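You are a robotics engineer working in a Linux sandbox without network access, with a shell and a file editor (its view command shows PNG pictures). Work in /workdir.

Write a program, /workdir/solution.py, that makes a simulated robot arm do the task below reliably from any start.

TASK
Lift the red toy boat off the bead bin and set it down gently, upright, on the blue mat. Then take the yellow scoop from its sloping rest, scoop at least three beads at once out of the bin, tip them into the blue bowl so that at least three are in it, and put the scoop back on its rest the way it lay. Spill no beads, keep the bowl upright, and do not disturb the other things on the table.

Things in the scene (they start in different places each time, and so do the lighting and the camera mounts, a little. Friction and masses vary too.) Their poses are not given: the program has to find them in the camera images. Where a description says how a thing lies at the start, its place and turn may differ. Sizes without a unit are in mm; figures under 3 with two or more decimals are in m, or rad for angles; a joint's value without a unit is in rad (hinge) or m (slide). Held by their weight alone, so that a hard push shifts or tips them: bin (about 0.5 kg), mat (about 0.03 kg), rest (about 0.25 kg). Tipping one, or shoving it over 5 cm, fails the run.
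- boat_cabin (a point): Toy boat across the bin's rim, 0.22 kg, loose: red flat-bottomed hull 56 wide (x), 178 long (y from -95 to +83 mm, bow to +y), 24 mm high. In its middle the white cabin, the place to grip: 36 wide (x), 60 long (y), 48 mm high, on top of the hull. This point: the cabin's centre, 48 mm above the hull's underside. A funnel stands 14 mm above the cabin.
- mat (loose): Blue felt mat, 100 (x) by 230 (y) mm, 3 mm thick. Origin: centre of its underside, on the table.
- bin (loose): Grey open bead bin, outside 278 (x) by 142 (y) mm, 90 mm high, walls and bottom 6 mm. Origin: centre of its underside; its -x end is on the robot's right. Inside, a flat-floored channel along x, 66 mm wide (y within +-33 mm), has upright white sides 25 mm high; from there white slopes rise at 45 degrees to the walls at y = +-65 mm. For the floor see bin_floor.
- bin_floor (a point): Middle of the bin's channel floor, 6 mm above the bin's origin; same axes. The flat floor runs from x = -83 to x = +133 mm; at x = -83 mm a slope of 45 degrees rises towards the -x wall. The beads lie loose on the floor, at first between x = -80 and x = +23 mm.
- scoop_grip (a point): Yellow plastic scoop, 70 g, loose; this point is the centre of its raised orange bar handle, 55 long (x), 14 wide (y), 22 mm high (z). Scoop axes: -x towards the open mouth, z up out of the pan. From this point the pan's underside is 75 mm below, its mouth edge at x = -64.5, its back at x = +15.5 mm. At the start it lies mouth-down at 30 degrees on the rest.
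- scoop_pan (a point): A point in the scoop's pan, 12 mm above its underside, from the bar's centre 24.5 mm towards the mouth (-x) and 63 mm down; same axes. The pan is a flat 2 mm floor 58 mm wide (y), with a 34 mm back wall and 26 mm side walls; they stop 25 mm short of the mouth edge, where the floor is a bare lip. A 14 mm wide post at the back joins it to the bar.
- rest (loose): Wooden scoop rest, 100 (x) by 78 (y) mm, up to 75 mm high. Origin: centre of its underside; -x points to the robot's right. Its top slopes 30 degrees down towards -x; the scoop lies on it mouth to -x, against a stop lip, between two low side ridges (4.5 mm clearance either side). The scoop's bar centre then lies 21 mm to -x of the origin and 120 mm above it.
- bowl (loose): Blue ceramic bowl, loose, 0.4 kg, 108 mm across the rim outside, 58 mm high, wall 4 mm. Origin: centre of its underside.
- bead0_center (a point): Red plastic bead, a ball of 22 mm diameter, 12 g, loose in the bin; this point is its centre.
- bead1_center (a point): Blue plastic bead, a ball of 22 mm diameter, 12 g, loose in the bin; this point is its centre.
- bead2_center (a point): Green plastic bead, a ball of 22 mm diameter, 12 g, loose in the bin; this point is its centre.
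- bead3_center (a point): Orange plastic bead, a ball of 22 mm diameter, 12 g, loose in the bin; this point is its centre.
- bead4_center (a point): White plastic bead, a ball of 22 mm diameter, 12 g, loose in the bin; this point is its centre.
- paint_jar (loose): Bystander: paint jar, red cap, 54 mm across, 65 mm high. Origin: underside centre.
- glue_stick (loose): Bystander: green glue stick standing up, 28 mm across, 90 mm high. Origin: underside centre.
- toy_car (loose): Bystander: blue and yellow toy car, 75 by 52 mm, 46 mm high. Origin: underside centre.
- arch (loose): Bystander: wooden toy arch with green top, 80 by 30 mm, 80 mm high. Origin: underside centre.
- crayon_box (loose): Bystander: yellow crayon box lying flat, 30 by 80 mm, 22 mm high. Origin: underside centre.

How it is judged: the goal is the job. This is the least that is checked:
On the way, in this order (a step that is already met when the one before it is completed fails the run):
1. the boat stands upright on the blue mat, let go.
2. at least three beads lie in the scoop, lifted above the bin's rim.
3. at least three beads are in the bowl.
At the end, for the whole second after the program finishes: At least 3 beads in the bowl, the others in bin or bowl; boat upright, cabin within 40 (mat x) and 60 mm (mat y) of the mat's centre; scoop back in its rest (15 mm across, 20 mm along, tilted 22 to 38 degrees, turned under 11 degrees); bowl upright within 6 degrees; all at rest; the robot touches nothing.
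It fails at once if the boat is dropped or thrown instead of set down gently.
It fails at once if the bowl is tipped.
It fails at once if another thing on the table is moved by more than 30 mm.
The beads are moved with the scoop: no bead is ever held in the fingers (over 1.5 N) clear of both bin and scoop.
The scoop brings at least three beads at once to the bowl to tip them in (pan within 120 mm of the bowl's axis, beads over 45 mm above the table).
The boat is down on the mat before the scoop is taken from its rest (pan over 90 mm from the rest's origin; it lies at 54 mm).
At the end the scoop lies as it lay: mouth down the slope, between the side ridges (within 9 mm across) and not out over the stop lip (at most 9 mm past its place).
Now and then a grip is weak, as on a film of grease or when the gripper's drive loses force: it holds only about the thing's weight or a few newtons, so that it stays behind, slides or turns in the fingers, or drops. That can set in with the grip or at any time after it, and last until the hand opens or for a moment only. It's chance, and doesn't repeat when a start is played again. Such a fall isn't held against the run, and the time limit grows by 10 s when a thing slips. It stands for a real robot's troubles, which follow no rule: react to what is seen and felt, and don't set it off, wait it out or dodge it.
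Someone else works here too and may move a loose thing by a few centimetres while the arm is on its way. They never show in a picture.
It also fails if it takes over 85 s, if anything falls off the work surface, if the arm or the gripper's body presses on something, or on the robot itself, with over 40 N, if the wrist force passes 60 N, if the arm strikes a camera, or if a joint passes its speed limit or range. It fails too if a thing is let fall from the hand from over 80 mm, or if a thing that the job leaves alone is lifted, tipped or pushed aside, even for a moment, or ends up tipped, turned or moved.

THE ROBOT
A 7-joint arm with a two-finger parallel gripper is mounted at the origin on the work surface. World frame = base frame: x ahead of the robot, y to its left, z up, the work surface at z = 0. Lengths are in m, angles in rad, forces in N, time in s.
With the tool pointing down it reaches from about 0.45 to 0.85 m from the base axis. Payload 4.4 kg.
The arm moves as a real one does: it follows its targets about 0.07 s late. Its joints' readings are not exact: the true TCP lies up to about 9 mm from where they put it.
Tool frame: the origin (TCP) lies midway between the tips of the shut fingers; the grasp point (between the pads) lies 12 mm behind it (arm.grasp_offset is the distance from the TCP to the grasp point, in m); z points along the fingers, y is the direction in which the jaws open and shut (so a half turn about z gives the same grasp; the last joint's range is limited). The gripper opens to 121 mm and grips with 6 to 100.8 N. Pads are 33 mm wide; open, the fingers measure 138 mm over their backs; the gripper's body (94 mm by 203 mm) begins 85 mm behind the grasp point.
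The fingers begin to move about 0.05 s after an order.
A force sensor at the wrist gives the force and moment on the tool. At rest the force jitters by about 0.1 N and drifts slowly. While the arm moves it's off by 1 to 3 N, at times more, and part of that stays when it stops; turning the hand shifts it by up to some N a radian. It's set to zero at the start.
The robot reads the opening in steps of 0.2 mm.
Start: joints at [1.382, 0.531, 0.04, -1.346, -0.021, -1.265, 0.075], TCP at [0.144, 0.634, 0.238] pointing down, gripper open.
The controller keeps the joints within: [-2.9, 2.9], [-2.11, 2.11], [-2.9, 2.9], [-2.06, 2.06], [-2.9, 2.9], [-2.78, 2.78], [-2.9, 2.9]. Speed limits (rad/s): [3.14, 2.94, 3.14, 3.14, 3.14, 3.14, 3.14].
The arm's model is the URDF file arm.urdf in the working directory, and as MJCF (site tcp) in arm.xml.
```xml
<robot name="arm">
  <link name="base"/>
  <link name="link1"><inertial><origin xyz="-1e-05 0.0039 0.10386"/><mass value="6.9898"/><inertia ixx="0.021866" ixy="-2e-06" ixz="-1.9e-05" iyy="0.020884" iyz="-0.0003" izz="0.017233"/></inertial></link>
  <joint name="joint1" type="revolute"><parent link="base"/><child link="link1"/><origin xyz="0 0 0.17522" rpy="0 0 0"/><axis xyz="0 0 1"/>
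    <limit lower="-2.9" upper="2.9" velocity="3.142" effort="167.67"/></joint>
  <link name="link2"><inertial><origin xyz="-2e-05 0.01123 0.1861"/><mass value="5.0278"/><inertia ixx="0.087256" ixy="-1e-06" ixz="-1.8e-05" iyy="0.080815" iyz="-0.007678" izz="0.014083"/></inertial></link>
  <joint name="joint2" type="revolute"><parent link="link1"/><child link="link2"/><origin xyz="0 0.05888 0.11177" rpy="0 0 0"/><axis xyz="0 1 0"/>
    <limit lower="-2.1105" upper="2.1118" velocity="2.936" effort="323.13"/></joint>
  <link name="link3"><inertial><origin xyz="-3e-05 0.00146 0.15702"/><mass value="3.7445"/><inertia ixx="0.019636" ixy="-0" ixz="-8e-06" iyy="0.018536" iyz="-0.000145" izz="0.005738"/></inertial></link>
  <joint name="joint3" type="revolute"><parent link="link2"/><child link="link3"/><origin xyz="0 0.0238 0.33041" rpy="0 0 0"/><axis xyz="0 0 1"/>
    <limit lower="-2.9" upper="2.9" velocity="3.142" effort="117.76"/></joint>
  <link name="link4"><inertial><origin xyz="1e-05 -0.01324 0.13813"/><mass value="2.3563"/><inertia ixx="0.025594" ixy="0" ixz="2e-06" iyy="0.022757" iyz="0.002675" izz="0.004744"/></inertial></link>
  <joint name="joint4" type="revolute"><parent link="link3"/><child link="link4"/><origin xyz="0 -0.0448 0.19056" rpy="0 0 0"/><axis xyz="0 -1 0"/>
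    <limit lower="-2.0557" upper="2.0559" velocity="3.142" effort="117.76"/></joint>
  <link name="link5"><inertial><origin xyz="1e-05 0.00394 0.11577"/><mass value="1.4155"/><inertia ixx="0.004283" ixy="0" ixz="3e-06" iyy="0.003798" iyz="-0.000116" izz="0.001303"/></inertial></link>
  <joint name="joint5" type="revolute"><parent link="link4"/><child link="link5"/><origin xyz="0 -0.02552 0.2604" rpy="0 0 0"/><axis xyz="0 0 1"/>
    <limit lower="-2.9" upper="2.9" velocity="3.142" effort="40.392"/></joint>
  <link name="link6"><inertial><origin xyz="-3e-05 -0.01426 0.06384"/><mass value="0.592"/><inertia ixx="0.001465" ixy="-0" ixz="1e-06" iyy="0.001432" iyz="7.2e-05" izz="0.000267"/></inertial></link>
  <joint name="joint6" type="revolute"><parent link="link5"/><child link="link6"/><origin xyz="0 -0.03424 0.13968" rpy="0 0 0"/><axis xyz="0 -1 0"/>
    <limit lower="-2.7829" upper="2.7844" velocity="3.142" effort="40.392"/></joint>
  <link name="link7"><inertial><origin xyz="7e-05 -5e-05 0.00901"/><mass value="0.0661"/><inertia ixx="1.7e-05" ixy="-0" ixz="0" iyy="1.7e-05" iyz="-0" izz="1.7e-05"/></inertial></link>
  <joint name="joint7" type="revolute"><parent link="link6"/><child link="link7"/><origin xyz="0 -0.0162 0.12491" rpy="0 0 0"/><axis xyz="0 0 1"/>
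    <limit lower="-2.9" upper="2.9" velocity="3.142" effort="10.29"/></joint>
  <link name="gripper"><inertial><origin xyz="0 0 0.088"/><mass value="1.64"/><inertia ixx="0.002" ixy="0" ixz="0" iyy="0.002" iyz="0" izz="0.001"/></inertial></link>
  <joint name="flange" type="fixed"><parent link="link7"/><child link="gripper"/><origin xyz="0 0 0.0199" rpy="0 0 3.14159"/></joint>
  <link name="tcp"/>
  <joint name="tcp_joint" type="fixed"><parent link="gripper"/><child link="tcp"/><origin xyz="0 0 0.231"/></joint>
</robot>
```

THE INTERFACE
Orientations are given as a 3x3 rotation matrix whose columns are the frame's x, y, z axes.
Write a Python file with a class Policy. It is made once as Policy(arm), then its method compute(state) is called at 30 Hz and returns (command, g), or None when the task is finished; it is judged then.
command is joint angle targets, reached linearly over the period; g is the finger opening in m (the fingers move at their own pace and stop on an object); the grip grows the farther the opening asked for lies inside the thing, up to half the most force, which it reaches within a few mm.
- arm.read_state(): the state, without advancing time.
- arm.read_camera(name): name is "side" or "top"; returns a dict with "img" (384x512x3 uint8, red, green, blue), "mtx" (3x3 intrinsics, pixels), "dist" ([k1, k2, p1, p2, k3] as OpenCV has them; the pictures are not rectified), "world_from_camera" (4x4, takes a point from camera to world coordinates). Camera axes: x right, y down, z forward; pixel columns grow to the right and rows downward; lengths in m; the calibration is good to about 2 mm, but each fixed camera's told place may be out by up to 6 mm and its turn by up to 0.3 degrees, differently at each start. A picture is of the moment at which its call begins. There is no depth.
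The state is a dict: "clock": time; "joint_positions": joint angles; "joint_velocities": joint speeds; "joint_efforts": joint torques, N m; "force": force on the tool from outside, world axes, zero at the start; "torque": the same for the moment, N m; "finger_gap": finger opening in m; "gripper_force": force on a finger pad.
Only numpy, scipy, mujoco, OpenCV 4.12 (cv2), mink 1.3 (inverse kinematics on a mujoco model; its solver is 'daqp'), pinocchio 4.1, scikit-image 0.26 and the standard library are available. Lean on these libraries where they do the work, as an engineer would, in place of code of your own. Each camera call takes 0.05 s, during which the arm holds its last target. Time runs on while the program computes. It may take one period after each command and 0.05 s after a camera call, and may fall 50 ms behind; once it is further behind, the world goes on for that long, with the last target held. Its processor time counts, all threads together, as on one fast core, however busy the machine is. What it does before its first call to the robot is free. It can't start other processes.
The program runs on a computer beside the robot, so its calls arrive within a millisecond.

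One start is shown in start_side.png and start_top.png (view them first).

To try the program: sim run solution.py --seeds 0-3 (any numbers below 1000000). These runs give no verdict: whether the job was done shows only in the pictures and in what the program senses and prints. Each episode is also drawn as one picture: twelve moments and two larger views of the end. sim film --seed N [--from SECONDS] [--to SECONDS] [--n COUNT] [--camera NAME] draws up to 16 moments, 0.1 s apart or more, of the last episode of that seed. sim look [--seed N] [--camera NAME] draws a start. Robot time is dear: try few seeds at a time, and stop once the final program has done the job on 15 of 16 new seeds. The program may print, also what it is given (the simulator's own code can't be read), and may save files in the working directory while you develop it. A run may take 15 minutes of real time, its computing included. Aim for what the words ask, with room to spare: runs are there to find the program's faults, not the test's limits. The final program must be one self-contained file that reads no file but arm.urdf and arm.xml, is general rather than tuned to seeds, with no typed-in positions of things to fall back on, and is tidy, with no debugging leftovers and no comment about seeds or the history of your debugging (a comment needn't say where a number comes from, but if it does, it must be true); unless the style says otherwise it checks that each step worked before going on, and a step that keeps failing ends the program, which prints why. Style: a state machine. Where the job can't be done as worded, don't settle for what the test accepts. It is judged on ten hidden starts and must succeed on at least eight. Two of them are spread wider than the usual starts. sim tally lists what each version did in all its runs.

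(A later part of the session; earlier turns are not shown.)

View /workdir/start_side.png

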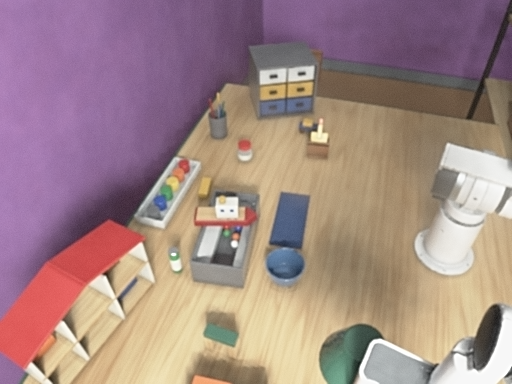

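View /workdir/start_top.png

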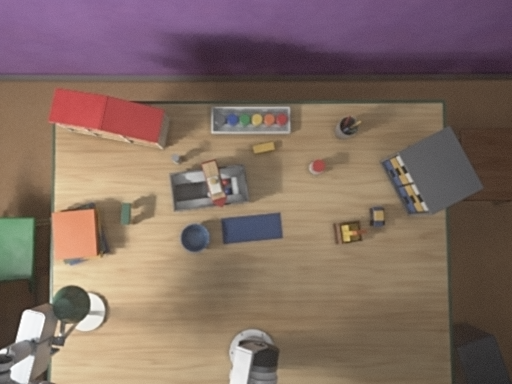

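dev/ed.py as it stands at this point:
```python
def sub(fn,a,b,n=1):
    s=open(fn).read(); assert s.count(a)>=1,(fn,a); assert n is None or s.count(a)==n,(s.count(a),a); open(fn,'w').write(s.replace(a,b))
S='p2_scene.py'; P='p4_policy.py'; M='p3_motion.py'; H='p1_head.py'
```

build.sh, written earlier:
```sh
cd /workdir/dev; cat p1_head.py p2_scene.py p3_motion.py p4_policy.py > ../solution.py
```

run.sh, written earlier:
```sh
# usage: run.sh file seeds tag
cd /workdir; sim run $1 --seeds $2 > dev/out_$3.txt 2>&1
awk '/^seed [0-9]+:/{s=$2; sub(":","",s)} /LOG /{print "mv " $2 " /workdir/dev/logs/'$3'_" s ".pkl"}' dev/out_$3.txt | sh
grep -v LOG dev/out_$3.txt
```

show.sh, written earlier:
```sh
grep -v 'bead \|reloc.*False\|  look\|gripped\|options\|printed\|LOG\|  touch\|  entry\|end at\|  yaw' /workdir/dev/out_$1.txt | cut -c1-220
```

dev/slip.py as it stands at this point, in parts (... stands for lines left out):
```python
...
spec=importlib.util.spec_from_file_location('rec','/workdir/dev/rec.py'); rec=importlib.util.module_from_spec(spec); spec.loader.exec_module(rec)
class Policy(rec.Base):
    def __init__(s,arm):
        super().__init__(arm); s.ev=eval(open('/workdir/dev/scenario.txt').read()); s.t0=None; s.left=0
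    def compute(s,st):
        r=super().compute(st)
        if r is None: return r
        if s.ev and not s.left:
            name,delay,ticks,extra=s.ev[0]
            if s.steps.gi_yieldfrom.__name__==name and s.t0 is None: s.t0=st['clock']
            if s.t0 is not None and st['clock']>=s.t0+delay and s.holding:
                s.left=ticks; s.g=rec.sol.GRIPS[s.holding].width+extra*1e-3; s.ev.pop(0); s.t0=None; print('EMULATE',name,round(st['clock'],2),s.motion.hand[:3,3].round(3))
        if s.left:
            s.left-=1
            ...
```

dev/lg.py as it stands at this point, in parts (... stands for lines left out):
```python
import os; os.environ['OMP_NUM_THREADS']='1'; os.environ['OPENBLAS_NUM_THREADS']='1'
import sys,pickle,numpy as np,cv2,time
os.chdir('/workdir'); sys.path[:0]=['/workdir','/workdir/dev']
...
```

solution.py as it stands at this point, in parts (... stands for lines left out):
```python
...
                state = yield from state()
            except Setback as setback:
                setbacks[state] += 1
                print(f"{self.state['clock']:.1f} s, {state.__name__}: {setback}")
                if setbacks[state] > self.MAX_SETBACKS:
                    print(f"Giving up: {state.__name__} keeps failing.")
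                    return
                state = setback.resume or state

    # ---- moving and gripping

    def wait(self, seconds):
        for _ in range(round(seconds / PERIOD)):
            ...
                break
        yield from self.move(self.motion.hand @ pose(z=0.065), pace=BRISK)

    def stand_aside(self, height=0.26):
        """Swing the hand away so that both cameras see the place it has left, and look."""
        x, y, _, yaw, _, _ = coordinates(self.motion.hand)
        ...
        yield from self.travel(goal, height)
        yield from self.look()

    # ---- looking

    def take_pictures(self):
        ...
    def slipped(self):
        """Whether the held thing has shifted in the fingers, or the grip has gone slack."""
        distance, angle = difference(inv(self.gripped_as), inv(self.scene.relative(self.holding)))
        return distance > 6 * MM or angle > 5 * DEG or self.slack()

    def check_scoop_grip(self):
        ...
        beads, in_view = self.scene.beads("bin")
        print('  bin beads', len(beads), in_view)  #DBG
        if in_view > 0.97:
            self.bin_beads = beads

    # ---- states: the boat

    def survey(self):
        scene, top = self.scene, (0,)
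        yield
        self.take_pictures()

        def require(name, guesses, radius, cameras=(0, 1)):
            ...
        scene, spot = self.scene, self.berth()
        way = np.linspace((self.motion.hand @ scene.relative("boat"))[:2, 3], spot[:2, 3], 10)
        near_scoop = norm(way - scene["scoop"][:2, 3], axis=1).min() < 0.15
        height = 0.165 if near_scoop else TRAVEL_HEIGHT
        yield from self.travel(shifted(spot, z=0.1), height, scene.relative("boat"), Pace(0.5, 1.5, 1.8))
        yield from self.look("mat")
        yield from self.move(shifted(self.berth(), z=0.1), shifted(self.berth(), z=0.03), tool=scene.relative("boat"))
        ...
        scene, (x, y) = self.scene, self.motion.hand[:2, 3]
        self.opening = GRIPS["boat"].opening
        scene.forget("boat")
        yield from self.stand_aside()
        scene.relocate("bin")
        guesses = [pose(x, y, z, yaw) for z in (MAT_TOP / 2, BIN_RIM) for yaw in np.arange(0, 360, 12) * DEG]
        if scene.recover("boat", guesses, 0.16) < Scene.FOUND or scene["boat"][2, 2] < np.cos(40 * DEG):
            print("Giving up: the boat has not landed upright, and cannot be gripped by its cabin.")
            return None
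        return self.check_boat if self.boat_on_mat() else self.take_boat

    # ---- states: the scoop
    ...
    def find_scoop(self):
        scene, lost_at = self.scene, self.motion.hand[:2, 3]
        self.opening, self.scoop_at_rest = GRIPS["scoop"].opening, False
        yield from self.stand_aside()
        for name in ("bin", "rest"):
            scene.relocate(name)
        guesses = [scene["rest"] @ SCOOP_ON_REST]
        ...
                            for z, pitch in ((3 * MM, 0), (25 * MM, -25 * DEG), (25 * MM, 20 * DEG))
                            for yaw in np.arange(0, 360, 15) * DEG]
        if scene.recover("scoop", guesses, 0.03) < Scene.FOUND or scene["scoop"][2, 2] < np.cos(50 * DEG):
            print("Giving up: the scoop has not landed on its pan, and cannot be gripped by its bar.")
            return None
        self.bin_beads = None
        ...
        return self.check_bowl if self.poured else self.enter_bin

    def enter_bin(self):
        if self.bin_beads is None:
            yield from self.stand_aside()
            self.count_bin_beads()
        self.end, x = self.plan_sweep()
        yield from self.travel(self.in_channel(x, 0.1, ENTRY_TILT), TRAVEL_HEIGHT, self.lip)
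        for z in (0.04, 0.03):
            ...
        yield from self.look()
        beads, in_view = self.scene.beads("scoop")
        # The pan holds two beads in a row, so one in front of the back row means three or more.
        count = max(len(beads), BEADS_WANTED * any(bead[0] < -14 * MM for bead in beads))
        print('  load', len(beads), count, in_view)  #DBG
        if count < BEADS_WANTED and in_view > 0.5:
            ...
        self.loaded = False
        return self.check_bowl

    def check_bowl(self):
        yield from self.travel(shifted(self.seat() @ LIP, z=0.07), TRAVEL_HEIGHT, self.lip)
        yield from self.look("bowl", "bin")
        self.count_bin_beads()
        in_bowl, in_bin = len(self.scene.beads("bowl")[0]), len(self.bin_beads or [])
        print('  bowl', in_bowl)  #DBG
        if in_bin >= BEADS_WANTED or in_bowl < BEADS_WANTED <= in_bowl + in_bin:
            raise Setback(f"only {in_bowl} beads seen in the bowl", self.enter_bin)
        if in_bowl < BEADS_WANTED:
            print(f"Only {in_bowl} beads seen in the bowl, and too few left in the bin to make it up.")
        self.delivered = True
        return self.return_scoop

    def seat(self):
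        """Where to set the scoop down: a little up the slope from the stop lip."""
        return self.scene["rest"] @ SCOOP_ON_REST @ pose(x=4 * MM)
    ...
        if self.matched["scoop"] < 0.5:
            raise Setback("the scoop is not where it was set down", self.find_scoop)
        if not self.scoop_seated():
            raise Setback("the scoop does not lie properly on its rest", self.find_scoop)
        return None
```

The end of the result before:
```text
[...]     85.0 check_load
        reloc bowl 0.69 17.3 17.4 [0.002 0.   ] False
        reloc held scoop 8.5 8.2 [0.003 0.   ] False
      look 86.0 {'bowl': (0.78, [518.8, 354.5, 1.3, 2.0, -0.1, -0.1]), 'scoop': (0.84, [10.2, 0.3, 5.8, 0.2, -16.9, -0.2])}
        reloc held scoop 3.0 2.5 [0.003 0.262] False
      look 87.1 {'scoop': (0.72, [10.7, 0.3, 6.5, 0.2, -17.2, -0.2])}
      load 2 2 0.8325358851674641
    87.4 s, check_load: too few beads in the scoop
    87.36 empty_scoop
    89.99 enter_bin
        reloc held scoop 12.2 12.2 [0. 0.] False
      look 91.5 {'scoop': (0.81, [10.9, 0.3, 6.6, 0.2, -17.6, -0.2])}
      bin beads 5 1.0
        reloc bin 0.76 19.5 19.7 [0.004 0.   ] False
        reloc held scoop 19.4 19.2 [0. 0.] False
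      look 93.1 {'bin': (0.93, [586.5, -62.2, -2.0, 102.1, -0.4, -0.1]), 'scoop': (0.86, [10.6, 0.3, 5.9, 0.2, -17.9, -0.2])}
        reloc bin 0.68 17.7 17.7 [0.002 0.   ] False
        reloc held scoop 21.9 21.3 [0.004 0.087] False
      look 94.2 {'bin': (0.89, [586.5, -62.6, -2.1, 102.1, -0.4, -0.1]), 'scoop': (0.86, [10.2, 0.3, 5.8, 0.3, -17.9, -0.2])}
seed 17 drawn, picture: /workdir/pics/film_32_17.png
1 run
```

```bash
cd /workdir/dev; cat > t17.py <<'E'
from lg import *
import re,io,contextlib
ims=[]
for tag in sys.argv[1:]:
    T,L=load(tag); s=Scene(.0115); s.observe([L[0][n] for n in CAMERAS],L[0]['state'])
    for i,l in enumerate(L[1:],1):
        if 'scoop' not in l['est'][3]: continue
        restore(s,l)
        tilt=-coordinates(s['scoop'])[4]/DEG
        if tilt<-22 and s['scoop'][2,3]>.17:
            for ll in (L[i-1],l):
                restore(s,ll); s.fit(['housing'],(6,0)); s.fit(['scoop'])
                with contextlib.redirect_stdout(io.StringIO()): b,v=s.beads('scoop')
                im=overlay(s,'scoop',0,h=22,S=5,names=[] or ['housing']); cv2.putText(im,'%s %.0f n%d'%(tag,ll['state']['clock'],len(b)),(2,14),0,.5,(255,255,255)); ims.append(cv2.convertScaleAbs(im,alpha=1.5))
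mosaic(ims,6)
E
python t17.py f_17 g_18 c_7 d_8 d_9 d_10 d_11 d_12 d_13 d_14 d_15 c_4 c_5; grep -A22 '68.41\|^    85.0' out_f.txt | grep bead; grep 'bead bin' out_f.txt | tail -15
```

View /workdir/dev/a.png

```text
          bead scoop [-13. -15. -62.] [-0.07 -0.45] -0.0
          bead scoop [-10.  15. -62.] [-0.03 -0.25] 0.0
          bead scoop [-37.  -9. -62.] [0.   0.02] 0.0
    70.8 s, check_load: too few beads in the scoop
          bead bin [ 87. -18.  17.] [0.3  0.05] -0.02
          bead bin [-24.  21.  17.] [-0.01  0.01] 0.68
          bead bin [-9.  0. 17.] [0.27 0.11] 0.23
          bead bin [-75. -15.  17.] [-0.08 -0.24] -0.15
          bead bin [117. -15.  17.] [-0.15  0.2 ] 0.13
      bin beads 5 1.0
          bead scoop [-10. -15. -62.] [-0.05 -0.4 ] -0.0
          bead scoop [-13.  15. -62.] [-0.05 -0.24] 0.0
          bead scoop [-25.  -3. -62.] [0.01 0.03] -0.0
    87.4 s, check_load: too few beads in the scoop
          bead bin [ 87. -18.  17.] [0.31 0.05] -0.02
          bead bin [-36.  18.  17.] [0.29 0.13] 0.16
          bead bin [  6. -15.  17.] [-0.08 -0.28] -0.06
          bead bin [-69.  21.  17.] [-0.01  0.01] 0.52
          bead bin [117. -15.  17.] [-0.12  0.19] 0.11
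      bin beads 5 1.0
          bead bin [-69.  12.  17.] [0.3  0.14] 0.2
          bead bin [ 90. -18.  17.] [0.28 0.06] -0.05
          bead bin [  0. -18.  17.] [-0.07 -0.27] -0.14
          bead bin [-45.  21.  17.] [-0.01  0.01] 0.54
          bead bin [120. -15.  17.] [-0.01  0.14] -0.14
          bead bin [ 87. -18.  17.] [0.3  0.05] -0.02
          bead bin [-24.  21.  17.] [-0.01  0.01] 0.68
          bead bin [-9.  0. 17.] [0.27 0.11] 0.23
          bead bin [-75. -15.  17.] [-0.08 -0.24] -0.15
          bead bin [117. -15.  17.] [-0.15  0.2 ] 0.13
          bead bin [ 87. -18.  17.] [0.31 0.05] -0.02
          bead bin [-36.  18.  17.] [0.29 0.13] 0.16
          bead bin [  6. -15.  17.] [-0.08 -0.28] -0.06
          bead bin [-69.  21.  17.] [-0.01  0.01] 0.52
          bead bin [117. -15.  17.] [-0.12  0.19] 0.11
```

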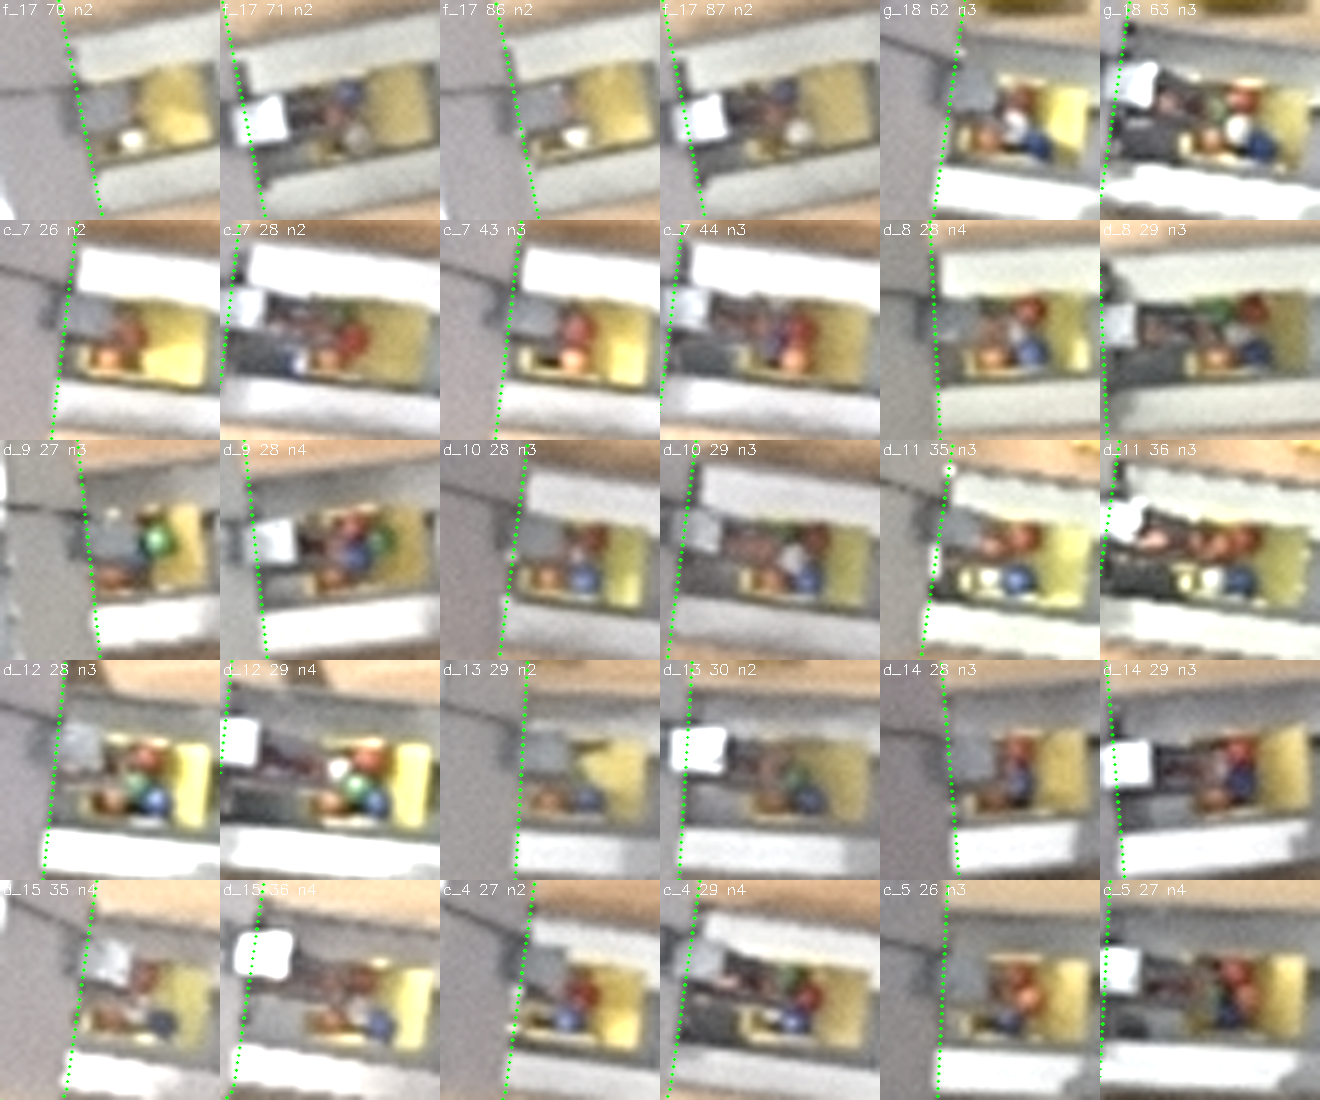

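```bash
cd /workdir/dev; for t in c d f g; do grep -h 'bead scoop\|load [0-9]' out_$t.txt | sed 's/ *bead scoop \[ *\([-0-9]*\)\. *\([-0-9]*\)\. -62.\] \(\[[^]]*\]\).*/(\1,\2 \3)/' | tr '\n' ' ' | sed 's/load \([0-9. ]*\)/ => \1\n/g'; done; grep -v 'bead ' out_g.txt | sed -n '/23.64/,/48.83/p' | cut -c1-220
```

```text
(-16,12 [-0.06 -0.59]) (-22,-6 [ 0.36 -0.1 ]) (2,9 [-0.06 -0.22]) (-4,-12 [-0.15 -0.11]) (-37,6 [0.02 0.04])        => 4 4 0.9043062200956937 
(-10,15 [-0.07 -0.64]) (-13,-15 [ 0.43 -0.32]) (-25,3 [ 0.26 -0.04]) (2,0 [-0.16 -0.16]) (-31,-15 [0.01 0.05])        => 4 4 0.9808612440191388 
(-13,6 [-0.1  -0.73]) (-19,-15 [ 0.31 -0.29]) (2,-12 [-0.08 -0.26]) (-31,15 [ 0.   -0.15])        => 3 3 0.9617224880382775 
(-10,3 [ 0.47 -0.21]) (-1,-15 [-0.11 -0.11]) (-28,3 [0.04 0.05])        => 2 2 0.9760765550239234 
(-7,-3 [ 0.28 -0.45]) (2,15 [ 0.01 -0.3 ]) (-25,-3 [ 0.26 -0.02]) (-19,15 [0.17 0.01]) (-43,-3 [-0.04  0.01])        => 4 4 0.9521531100478469 
(-28,15 [-0.1  -0.54]) (-28,-15 [ 0.33 -0.12]) (-4,0 [-0.02 -0.26]) (-43,0 [0.   0.08])        => 3 3 0.9760765550239234 
(-13,3 [-0.13 -0.67]) (-13,-15 [ 0.29 -0.24]) (-31,-6 [-0.27 -0.03]) (2,15 [ 0.17 -0.13]) (-37,12 [0.05 0.04])        => 4 4 0.8564593301435407 
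(-25,15 [-0.09 -0.63]) (-4,-3 [ 0.03 -0.36]) (-25,-15 [ 0.24 -0.24]) (2,15 [ 0.22 -0.13]) (-43,-6 [0.01 0.06])        => 4 4 0.8899521531100478 
(-19,15 [-0.12 -0.6 ]) (-13,-12 [ 0.42 -0.13]) (2,15 [-0.02 -0.29]) (-31,0 [0.02 0.1 ])        => 3 3 1.0 
(-31,15 [-0.18 -0.69]) (-19,-15 [ 0.36 -0.3 ]) (2,-6 [-0.07 -0.43]) (-13,6 [-0.27 -0.06]) (-34,-3 [0.08 0.13])        => 4 4 1.0 
(-25,15 [-0.11 -0.47]) (-4,0 [-0.07 -0.2 ]) (-22,-3 [-0.04  0.06])        => 2 3 0.8755980861244019 
(-16,6 [-0.07 -0.73]) (-16,-15 [ 0.44 -0.28]) (2,15 [ 0.19 -0.17]) (-34,-9 [0.02 0.07])        => 3 3 0.937799043062201 
(-34,15 [-0.07 -0.55]) (-13,-15 [ 0.23 -0.26]) (2,9 [ 0.15 -0.26]) (-16,3 [-0.04 -0.17]) (-46,0 [0.02 0.09])        => 4 4 0.9090909090909091 
    EMULATE check_ => 29.06 
[ 0.583 -0.073  0.157] (-13,-15 [-0.07 -0.45]) (-10,15 [-0.03 -0.25]) (-37,-9 [0.   0.02])        => 2 2 0.8325358851674641 
(-10,-15 [-0.05 -0.4 ]) (-13,15 [-0.05 -0.24]) (-25,-3 [0.01 0.03])        => 2 2 0.8325358851674641 
(-34,15 [-0.17 -0.64]) (-16,-15 [ 0.32 -0.21]) (-10,6 [-0.06 -0.25]) (2,-12 [-0.09 -0.08])        => 3 3 0.9617224880382775 
    23.64 find_scoop
      look 25.2 {}
        reloc bin 0.74 23.9 24.1 [0.002 0.   ] False
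        reloc rest 0.51 7.3 7.5 [0.003 0.   ] False
        recover scoop 7.785559844970703 [657.1  65.7  83.3  73.8  19.3 -13.2]
    25.31 take_scoop
        reloc scoop 0.38 8.0 8.7 [0.004 0.157] False
      look 27.7 {'scoop': (0.61, [658.5, 64.8, 82.9, 73.3, 19.0, -12.9])}
        reloc scoop 0.38 6.1 7.4 [0.004 0.157] False
      look 28.8 {'scoop': (0.5, [656.6, 65.1, 83.1, 72.7, 18.8, -12.7])}
      gripped 0.013794 50.39970003068447 [ 0.5 -0.4  1.5]
        reloc held scoop 7.9 8.5 [0.001 0.087] False
      look 30.3 {'scoop': (0.73, [11.4, 0.1, 4.3, 0.1, -15.1, 0.5])}
    30.55 empty_scoop
    33.62 enter_bin
        reloc held scoop 3.9 6.5 [0.017 0.262] True
      look 35.1 {'scoop': (0.75, [-8.0, 0.2, -1.5, 0.3, -35.0, 0.4])}
      bin beads 5 1.0
        reloc bin 0.65 15.9 15.8 [0.002 0.   ] False
        reloc held scoop 7.3 7.3 [0.004 0.087] False
      look 36.7 {'bin': (0.84, [659.1, 14.1, -0.0, 83.0, 0.2, -0.2]), 'scoop': (0.71, [-7.2, 0.4, -2.3, 0.4, -33.8, 0.5])}
    37.2 s, enter_bin: the scoop has slipped in the fingers
    37.16 regrip_scoop
        reloc bin 0.71 17.3 17.4 [0.004 0.   ] False
        reloc held scoop 12.2 12.0 [0.001 0.087] False
      look 38.6 {'bin': (0.81, [659.3, 16.0, 0.0, 83.1, 0.2, -0.3]), 'scoop': (0.93, [-8.4, 0.2, -3.7, 0.4, -33.6, 0.5])}
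      touch 41.62 28.7 [-0.1  1.9  6.7]
    42.32 find_scoop
      look 43.8 {}
        reloc bin 0.74 24.6 24.6 [0.003 0.   ] False
        reloc rest 0.52 7.2 7.3 [0.003 0.   ] False
        recover scoop 7.1200737953186035 [671.8 115.1  87.9  84.3  -1.5   4. ]
    43.95 take_scoop
        reloc scoop 0.45 9.3 9.8 [0.002 0.052] False
      look 46.1 {'scoop': (0.82, [672.1, 115.1, 87.1, 84.6, -1.3, 4.1])}
        reloc scoop 0.35 6.9 7.0 [0.002 0.052] False
      look 47.2 {'scoop': (0.74, [672.2, 114.9, 87.0, 84.3, -1.5, 3.8])}
      gripped 0.013794 50.193602442741394 [ 0.7 -0.4  1.6]
        reloc held scoop 11.4 11.3 [0. 0.] False
      look 48.5 {'scoop': (0.72, [11.6, 0.1, 3.0, -0.0, -14.3, 0.1])}
    48.83 enter_bin
```

```bash
cd /workdir/dev; python - <<'E'
from ed import *
sub(P,'bead[0] < -14 * MM','bead[0] < -8 * MM')
sub(P,'distance > 6 * MM or angle > 5 * DEG','distance > 9 * MM or angle > 8 * DEG')
sub(P,'''        height = 0.165 if near_scoop else TRAVEL_HEIGHT
''','''        height = 0.165 if near_scoop else 0.13   # clear of the bin even if the boat slides down the fingers
''')
sub('slip.py','''        super().__init__(arm); s.ev=eval(open('/workdir/dev/scenario.txt').read()); s.t0=None; s.left=0
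''','''        super().__init__(arm); s.ev=eval(open('/workdir/dev/scenario.txt').read()); s.t0=None; s.left=0
        s.rev='reverse' in s.ev; s.ev=[e for e in s.ev if e!='reverse']
    def plan_sweep(s):
        if s.rev:
            s.rev=False; b=s.beads_along(rec.sol.UPRIGHT_END); xs=rec.np.arange(.007,-.093,-.004); print('BEADS',b.round(3))
            room=lambda x: rec.np.min(rec.np.maximum(x-b-.013,b-x-.036),initial=.01)
            return rec.sol.UPRIGHT_END,max(xs,key=lambda x:(room(x)>0,(b<x).sum(),room(x)))
        return super().plan_sweep()
''')
E
sh build.sh; echo "[('place_boat',0.85,15,12),'reverse',('check_bowl',0.6,1,0.3)]" > scenario.txt; sh run.sh dev/slip.py 19 h >/dev/null; sh show.sh h; grep 'entry\|end at\|touch' out_h.txt
```

```text
seed 19: ran (11.11 s, 1.84 s of it while the program computed)
  peaks (forces smoothed over 0.04 s; joint_speed as a share of its limit): {'wrist_N': 4.97, 'joint_speed': 0.59}
    0.0 survey
    2.67 take_boat
    5.48 place_boat
    EMULATE place_boat 6.35 [0.597 0.085 0.172]
    7.2 s, place_boat: the boat slipped out of the fingers
    7.15 find_boat
        recover boat -1.675027561187744 [ 5.263e+02  1.727e+02 -1.930e+01  1.324e+02  1.130e+01 -4.000e-01]
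seed 19 drawn, picture: /workdir/pics/film_34_19.png
1 run
```

View /workdir/pics/film_34_19.png

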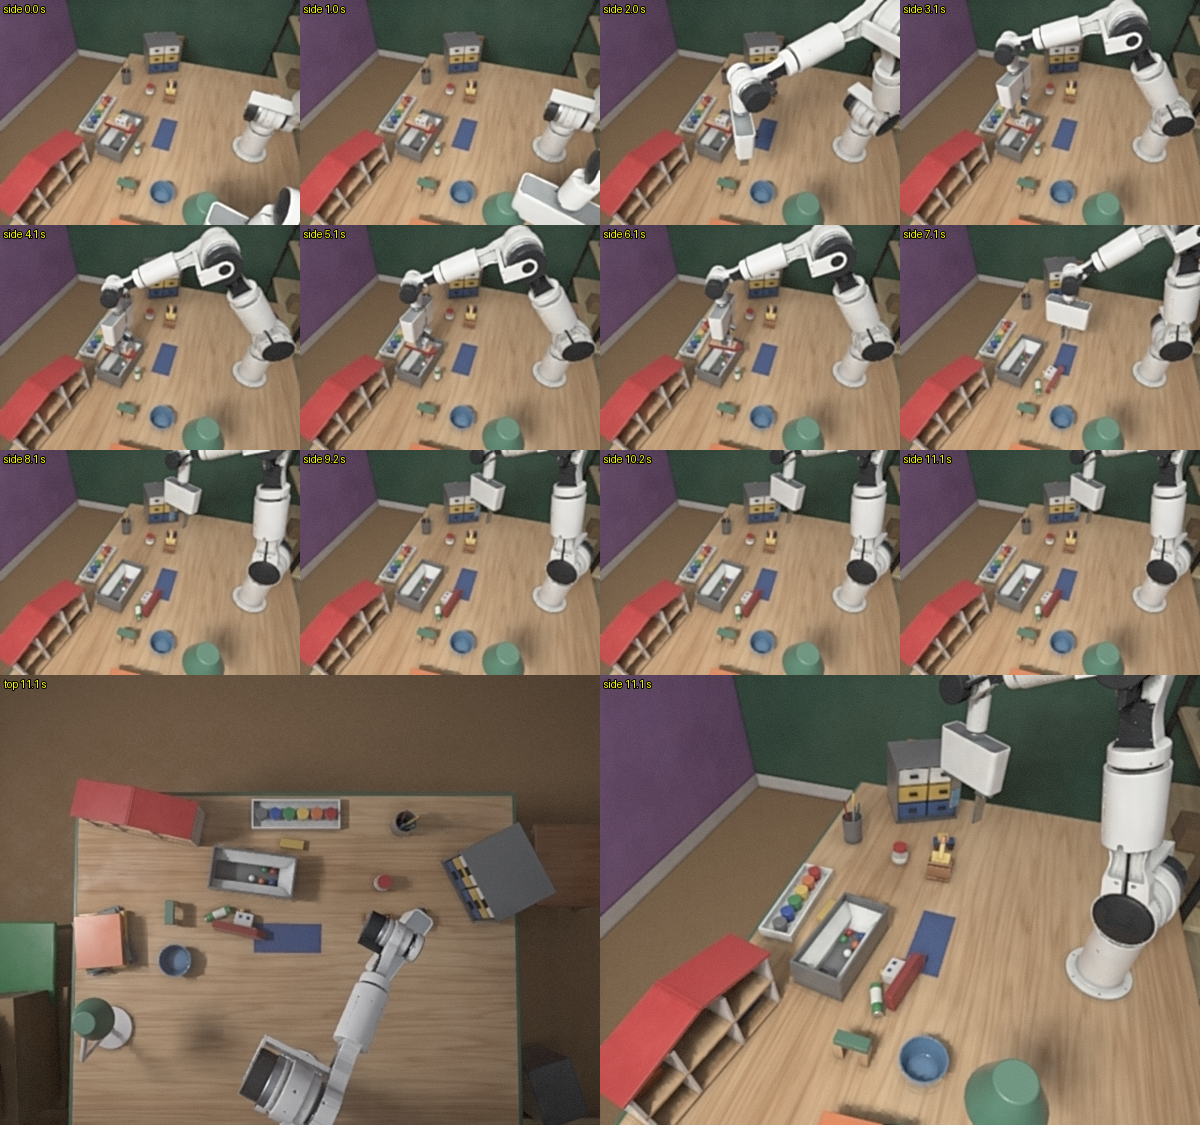

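```bash
cd /workdir/dev; sed -i 's/\\|gripped\\|/\\|  gripped\\|/' show.sh; echo "['reverse',('check_bowl',0.6,1,0.3)]" > scenario.txt; sh run.sh dev/slip.py 19 i >/dev/null; sh show.sh i; grep 'entry\|end at\|touch' out_i.txt
```

```text
seed 19: ran (68.43 s, 5.3 s of it while the program computed)
  peaks (forces smoothed over 0.04 s; joint_speed as a share of its limit): {'wrist_N': 5.39, 'joint_speed': 0.68}
    0.0 survey
    2.63 take_boat
    5.43 place_boat
      down boat True 2.203130475099719
    12.24 check_boat
      bin beads 5 1.0
    14.18 take_scoop
    17.06 enter_bin
    BEADS [ 0.063  0.03   0.033 -0.009  0.063]
    25.44 sweep
    29.57 check_load
      load 1 1 0.8086124401913876
    32.0 s, check_load: too few beads in the scoop
    32.01 empty_scoop
    34.67 enter_bin
      bin beads 5 1.0
    44.05 sweep
    49.28 check_load
      load 4 4 1.0
    51.78 pour
    58.69 check_bowl
    EMULATE check_bowl 59.29 [0.463 0.345 0.204]
      bin beads 0 1.0
      bowl 5
    61.27 return_scoop
      down scoop True -1.7999999533196003
    66.77 final_check
      final [ 1.4 -0.3  0.9  1.7 -0.1 -0.3]
seed 19 drawn, picture: /workdir/pics/film_35_19.png
1 run
      touch 11.54 5.8 [0.  0.4 1.7]
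      touch 25.41 9.3 [-0.2  0.4  1.6]
      entry End(turn=3.141592653589793, distance=0.133, run=0.0) -0.057 (np.float64(-0.056858497612243236), np.float64(0.00033375989552777985))
      touch 27.04 3.2 [-0.2 -3.5  1. ]
      end at -133.20000062922978 0.33375989552777985
      touch 44.02 7.0 [-0.9 -0.5  3.4]
      entry End(turn=0.0, distance=0.083, run=1.0) 0.05700000000000001 (np.float64(0.05686341775107707), np.float64(0.0026671836310168673))
      touch 46.62 6.8 [-0.1  1.9  0.9]
      end at -86.79999964213933 2.6671836310168673
      touch 66.07 9.8 [-0.4 -0.3  4.1]
```

```bash
cd /workdir/dev; cat > dry2.py <<'E'
import os; os.environ['OMP_NUM_THREADS']='1'; os.environ['OPENBLAS_NUM_THREADS']='1'
import sys,pickle,numpy as np,time,io,contextlib,multiprocessing as mp; os.chdir('/workdir'); sys.path.insert(0,'/workdir'); import solution as sol
from solution import *
d=pickle.load(open('dev/starts/s1.pkl','rb'))
class A:
    grasp_offset=.0115
    def read_camera(s,n): return d[n][0]
    def read_state(s): return d['state']
def job(seed):
  g=np.random.default_rng(seed); u=lambda a,b:(a+b)/2+(b-a)/2*np.sign(x:=g.uniform(-1,1))*abs(x)**.5; side=g.choice([-1,1])
  Z=dict(mat=pose(u(.37,.53),u(-.22,.22),0,u(-10,10)*DEG),bin=pose(u(.53,.74),u(-.19,.19),0,u(75,105)*DEG),rest=pose(u(.34,.66),side*u(.2,.46),0,u(73,107)*DEG),bowl=pose(u(.34,.68),-side*u(.17,.47)))
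  Z['boat']=Z['bin']@pose(u(-.04,.04),0,.09,u(-18,18)*DEG); Z['scoop']=Z['rest']@SCOOP_ON_REST
  class P(sol.Policy):
    def survey(s):
        yield; s.take_pictures(); s.overview=s.scene.pictures[0]
        for k,v in Z.items(): s.scene.place(k,v)
        hand=s.motion.hand
        yield from s.move(shifted(hand, *-0.28 * hand[:2, 3], 0.08), s.grasp_pose("boat", 0.08),pace=BRISK, arc=True)
        s.scene.beads=lambda n:([np.array([-.02,0,0])]*(0 if n=="bin" and s.poured else 4),1.)
        return s.take_boat
    def look(s,*a):
        s.scene.joints=s.motion.command; s.scene.arrange(); s.matched=dict.fromkeys(sol.SHAPES,1); yield from s.wait(.35); return False
    def touch(s,dirn,dist,speed,force,back_off=0):
        if speed>.02: yield from super().touch(dirn,dist,speed,force,back_off); return False
        yield from super().touch(dirn,.006,speed,force,back_off); return True
    def look_at_scoop(s): return (yield from s.look())
  p=P(A()); st=dict(d['state']); Q=[]; err={}; aim=p.motion.aim
  def aim2(h):
    yield from aim(h); n=p.steps.gi_frame.f_locals['state'].__name__; e=sol.difference(h,p.motion.hand); err[n]=max(err.get(n,0),e[0]*1e3,e[1]/DEG)
  p.motion.aim=aim2; out=io.StringIO()
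  with contextlib.redirect_stdout(out):
    while (r:=p.compute(st)) is not None:
        w=.036 if 'boat' in p.steps.gi_yieldfrom.__name__ else .014
        gp=st['finger_gap']+np.clip(max(r[1],w)-st['finger_gap'],-.005,.005)
        st=dict(st,clock=st['clock']+1/30,joint_positions=r[0],finger_gap=gp,gripper_force=50*(gp<w+1e-4),force=np.array([0,0,-2.2*(p.holding=='boat')])); Q.append(r[0])
  bad={k:round(v,1) for k,v in err.items() if v>1.5}; msg=[l for l in out.getvalue().split('\n') if ' s, ' in l][:1]
  return (bad or msg) and f"{seed} {bad} {msg} "+' '.join(f"{k}{(coordinates(v)[[0,1,3]]*[1e3,1e3,57.3]).round().astype(int)}" for k,v in Z.items() if k not in ('scoop',)), len(Q)/30
if __name__=='__main__':
    R=mp.Pool(4).map(job,range(80)); print('\n'.join(r for r,t in R if r)); print(max(t for r,t in R))
E
python dry2.py 2>&1 | sed 's/np.float64//g' | cut -c1-260
```

```text
8 {'pour': (4.7)} [] mat[ 529 -132    8] bin[725 -89  85] rest[419 215  87] bowl[ 388 -215    0] boat[ 722 -120   71]
49.766666666666666
```

```bash
cd /workdir/dev; cat > t18.py <<'E'
from lg import *
ims=[]
for tag in sys.argv[1:]:
    T,L=load(tag); s=Scene(.0115); s.observe([L[0][n] for n in CAMERAS],L[0]['state'])
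    for name,h,S in (('bowl',16,5),('bin',40,2)):
      for l in L[-4:]:
        restore(s,l); s.known={name}; im=overlay(s,name,0,h=h,S=S,names=['housing']); cv2.putText(im,'%s %.1f'%(tag,l['state']['clock']),(2,14),0,.45,(255,255,255)); ims.append(im)
mosaic(ims,8)
E
python t18.py d_8 d_9 d_11 d_13 d_14 c_4 c_6; sim tally
```

View /workdir/dev/a.png

```text
version 1, dev/probe.py: 12 runs, on seeds 0-11; peak wrist force 0 N, highest fall 0 mm, largest shift of a thing to be left alone 0 mm
version 2, dev/probe2.py: 1 runs, on seeds 0; peak wrist force 2 N, highest fall 0 mm, largest shift of a thing to be left alone 0 mm
version 3, dev/rec_show.py: 1 runs, on seeds 0; peak wrist force 14 N, highest fall 63 mm, largest shift of a thing to be left alone 0 mm
version 4, dev/rec.py: 16 runs, on seeds 0-15; peak wrist force 19 N, highest fall 103 mm, largest shift of a thing to be left alone 0 mm
version 5, dev/slip.py: 3 runs, on seeds 16-18; peak wrist force 12 N, highest fall 67 mm, largest shift of a thing to be left alone 0 mm
version 6, dev/slip.py: 2 runs, on seeds 19; peak wrist force 5 N, highest fall 31 mm, largest shift of a thing to be left alone 128 mm
The program as it stands hasn't run.
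```

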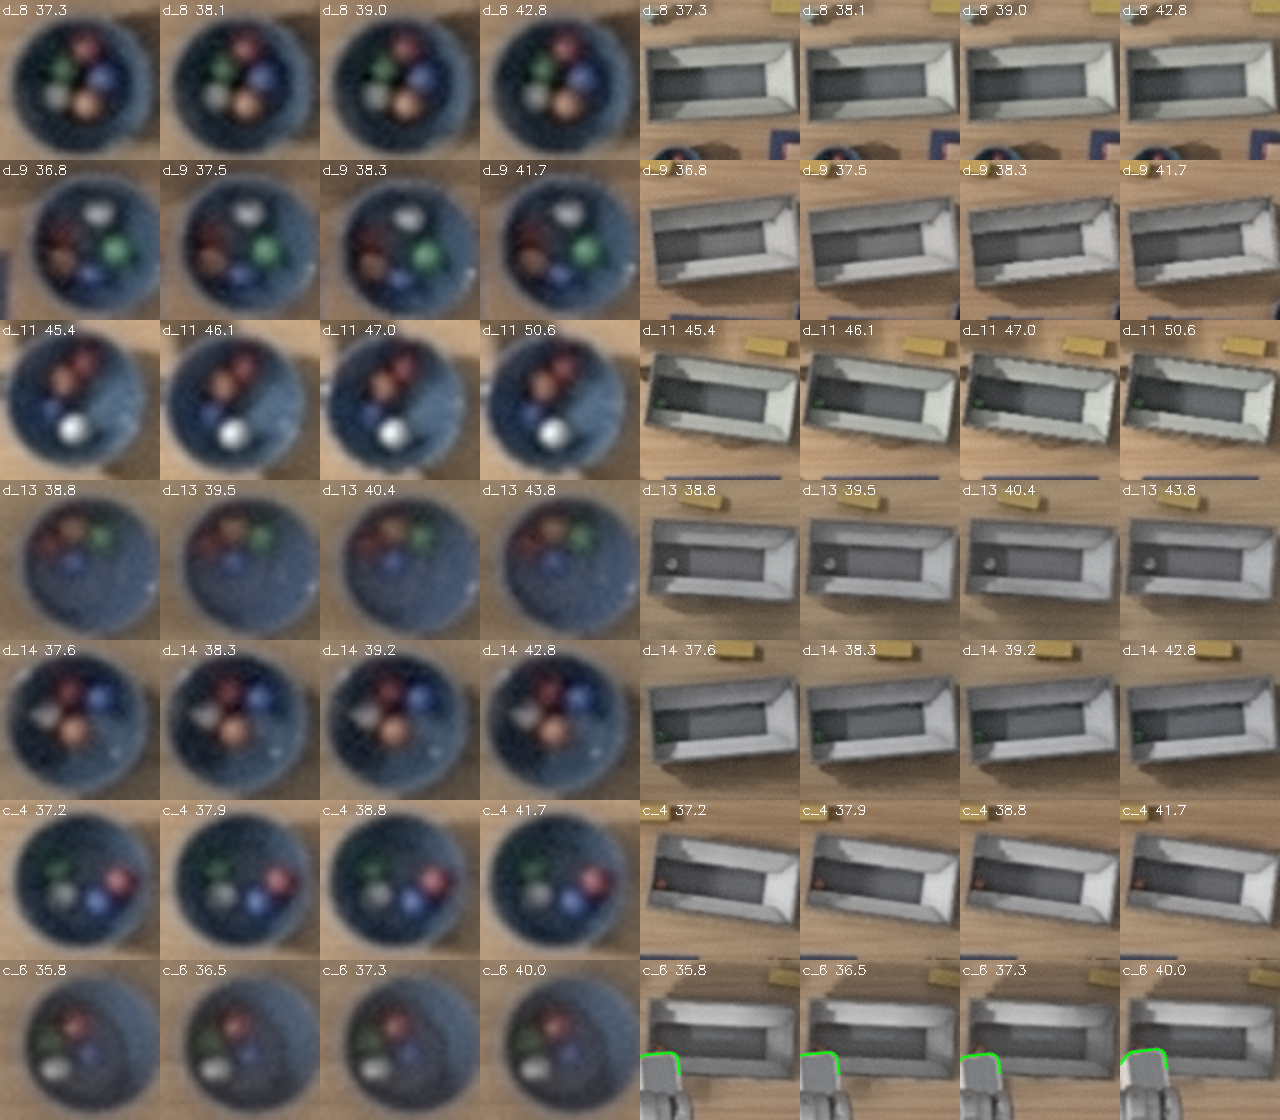

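```bash
cd /workdir/dev; python - <<'E'
from ed import *
s=open(P).read()
a=s.index("    def stand_aside("); b=s.index("    # ---- looking")
s=s[:a]+'''    def stand_aside(self, place):
        """Swing the hand to where it hides a place from neither camera, and look."""
        x, y, _, yaw, _, _ = coordinates(self.motion.hand)
        bearing, height = np.arctan2(place[1], place[0]), 0.26
        bearing += -35 * DEG if bearing > -20 * DEG else 50 * DEG
        yield from self.travel(pose(yaw=bearing) @ pose(0.52, 0, height, yaw - np.arctan2(y, x)), height)
        yield from self.look()

'''+s[b:]
a=s.index("    def check_bowl("); b=s.index("    def seat(self)")
s=s[:a]+'''    def check_bowl(self):
        yield from self.travel(shifted(self.seat() @ LIP, z=0.07), TRAVEL_HEIGHT, self.lip)
        yield from self.look("bowl", "bin")
        self.count_bin_beads()
        in_bowl = len(self.scene.beads("bowl")[0])
        if in_bowl < BEADS_WANTED:   # blue on blue is easily missed: what is left in the bin decides
            yield from self.see_bin_beads()
        if len(self.bin_beads or []) >= BEADS_WANTED:
            raise Setback("too few beads have reached the bowl", self.enter_bin)
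        self.report(f"{in_bowl} beads seen in the bowl")
        self.delivered = True
        return self.return_scoop

'''+s[b:]
open(P,'w').write(s)
sub(P,'''            self.bin_beads = beads

''','''            self.bin_beads = beads

    def see_bin_beads(self):
        if self.bin_beads is None:
            yield from self.stand_aside(self.scene["bin"][:2, 3])
            self.count_bin_beads()

''')
sub(P,'''        if self.bin_beads is None:
            yield from self.stand_aside()
            self.count_bin_beads()
        self.end''','''        yield from self.see_bin_beads()
        self.end''')
sub(P,'''        yield from self.stand_aside()
        scene.relocate("bin")
''','''        yield from self.stand_aside((x, y))
        for name in ("bin", "mat"):
            scene.relocate(name)
''')
sub(P,'return self.check_boat if self.boat_on_mat()','return self.take_scoop if self.boat_on_mat()')
sub(P,'self.stand_aside()','self.stand_aside(lost_at)')
sub(P,'''                print(f"{self.state['clock']:.1f} s, {state.__name__}: {setback}")
''','''                self.report(f"{state.__name__}: {setback}")
''')
sub(P,'''print(f"Giving up: {state.__name__} keeps failing.")''','''self.report(f"giving up: {state.__name__} keeps failing")''')
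sub(P,'''print("Giving up: the boat has not landed upright, and cannot be gripped by its cabin.")''','''self.report("giving up: the boat is nowhere to be seen standing upright")''')
sub(P,'''print("Giving up: the scoop has not landed on its pan, and cannot be gripped by its bar.")''','''self.report("giving up: the scoop is nowhere to be seen standing on its pan")''')
sub(P,'''    # ---- moving and gripping
''','''    def report(self, message):
        print(f"{self.state['clock']:.1f} s, {message}")

    # ---- moving and gripping
''')
sub(P,'''properly on its rest", self.find_scoop)
        return None''','''properly on its rest", self.find_scoop)
        self.report("finished")
        return None''')
E
sh build.sh; python dry.py 1 | tail -3; cat > t19.py <<'E'
from lg import *
import glob,io,contextlib,multiprocessing as mp
def job(tag):
    T,L=load(tag); out=[tag]
    for name in ('boat','scoop'):
        s=Scene(.0115); s.observe([L[0][n] for n in CAMERAS],L[0]['state']); restore(s,dict(L[0],est=L[1]['est'])); true=s[name]
        class P(Policy):
            def __init__(p): p.scene=s; p.motion=type('M',(),{'hand':shifted(true,.02,.02)}); p.state={'clock':0}; p.delivered=False
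            def stand_aside(p,place): yield
        p=P(); t=time.process_time(); o=io.StringIO()
        if name=='scoop': s.forget('scoop')
        with contextlib.redirect_stdout(o):
            g=getattr(p,'find_'+name)()
            try:
                while True: next(g)
            except StopIteration as e: r=e.value
        out+=[name,r and r.__name__,(coordinates(inv(true)@s[name])*U).round().astype(int),'%.1f'%(time.process_time()-t),'MOVED'*('True' in o.getvalue())]
    return ' '.join(map(str,out))
if __name__=='__main__':
    print('\n'.join(mp.Pool(4).map(job,[f.split('/')[-1][:-4] for f in sorted(glob.glob('dev/logs/[c-g]_*.pkl'))])))
E
python t19.py
```

```text
  final [ 4.  0.  0. -0.  0. -0.]
40.8 s, finished
DRY 40.8 ikerr 0.0 [-0.65  0.17 -0.39 -2.03 -0.7  -1.32 -2.35] [ 1.41  0.72  0.04 -1.35  0.42 -0.62  0.08] [1.62 0.98 0.95 1.03 0.89 0.86 1.94]
c_4 boat take_boat [ 0  1  4  1  4 -1] 1.1  scoop take_scoop [-2  0 -1  1 -2  0] 0.8 
c_5 boat take_boat [-2  0  1 -1  4 -1] 1.3  scoop take_scoop [ 3  1  0  2  1 -1] 0.9 
c_6 boat take_boat [ 0  0  3  1  4 -2] 1.2  scoop take_scoop [ 1  0  1  0 -1  0] 0.8 
c_7 boat take_boat [1 0 2 0 1 0] 1.2  scoop take_scoop [4 0 2 1 4 0] 0.8 
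d_10 boat take_boat [ 2  0  1  1 -4  0] 1.2  scoop take_scoop [-1  0 -1  0 -1  0] 1.0 
d_11 boat take_boat [ 0  0  2  0  3 -1] 1.3  scoop take_scoop [-1  0 -2  0  0  1] 0.9 
d_12 boat take_boat [0 1 1 0 0 0] 1.2  scoop take_scoop [ 0  0  0  0 -1  0] 1.0 
d_13 boat take_boat [1 0 3 0 0 0] 1.2  scoop take_scoop [ 0  0  1  0 -2  1] 0.8 
d_14 boat take_boat [-4 -1 -5  0  7 -1] 1.2  scoop take_scoop [5 0 0 0 6 0] 0.9 
d_15 boat take_boat [ 5  0  3  1 -5 -1] 1.2  scoop take_scoop [ 1 -1 -2  0 -1  1] 0.9 
d_8 boat take_boat [0 0 2 0 2 0] 1.4  scoop take_scoop [ 0  0 -1  1 -1  0] 0.9 
d_9 boat take_boat [ 2  0  3  0 -3  0] 1.3  scoop take_scoop [ 2 -1  1 -1  1  1] 0.9 
e_16 boat take_boat [-2  0 -1  0  5  0] 1.3  scoop take_scoop [ 0  0  0  0 -1  0] 0.8 
f_17 boat take_boat [ 3  0  2  0 -3  0] 1.3  scoop take_scoop [6 0 0 0 5 0] 1.0 
g_18 boat take_boat [-1  2  2 -1  4  2] 1.2  scoop take_scoop [-1  0  0  0 -3  1] 0.7
```

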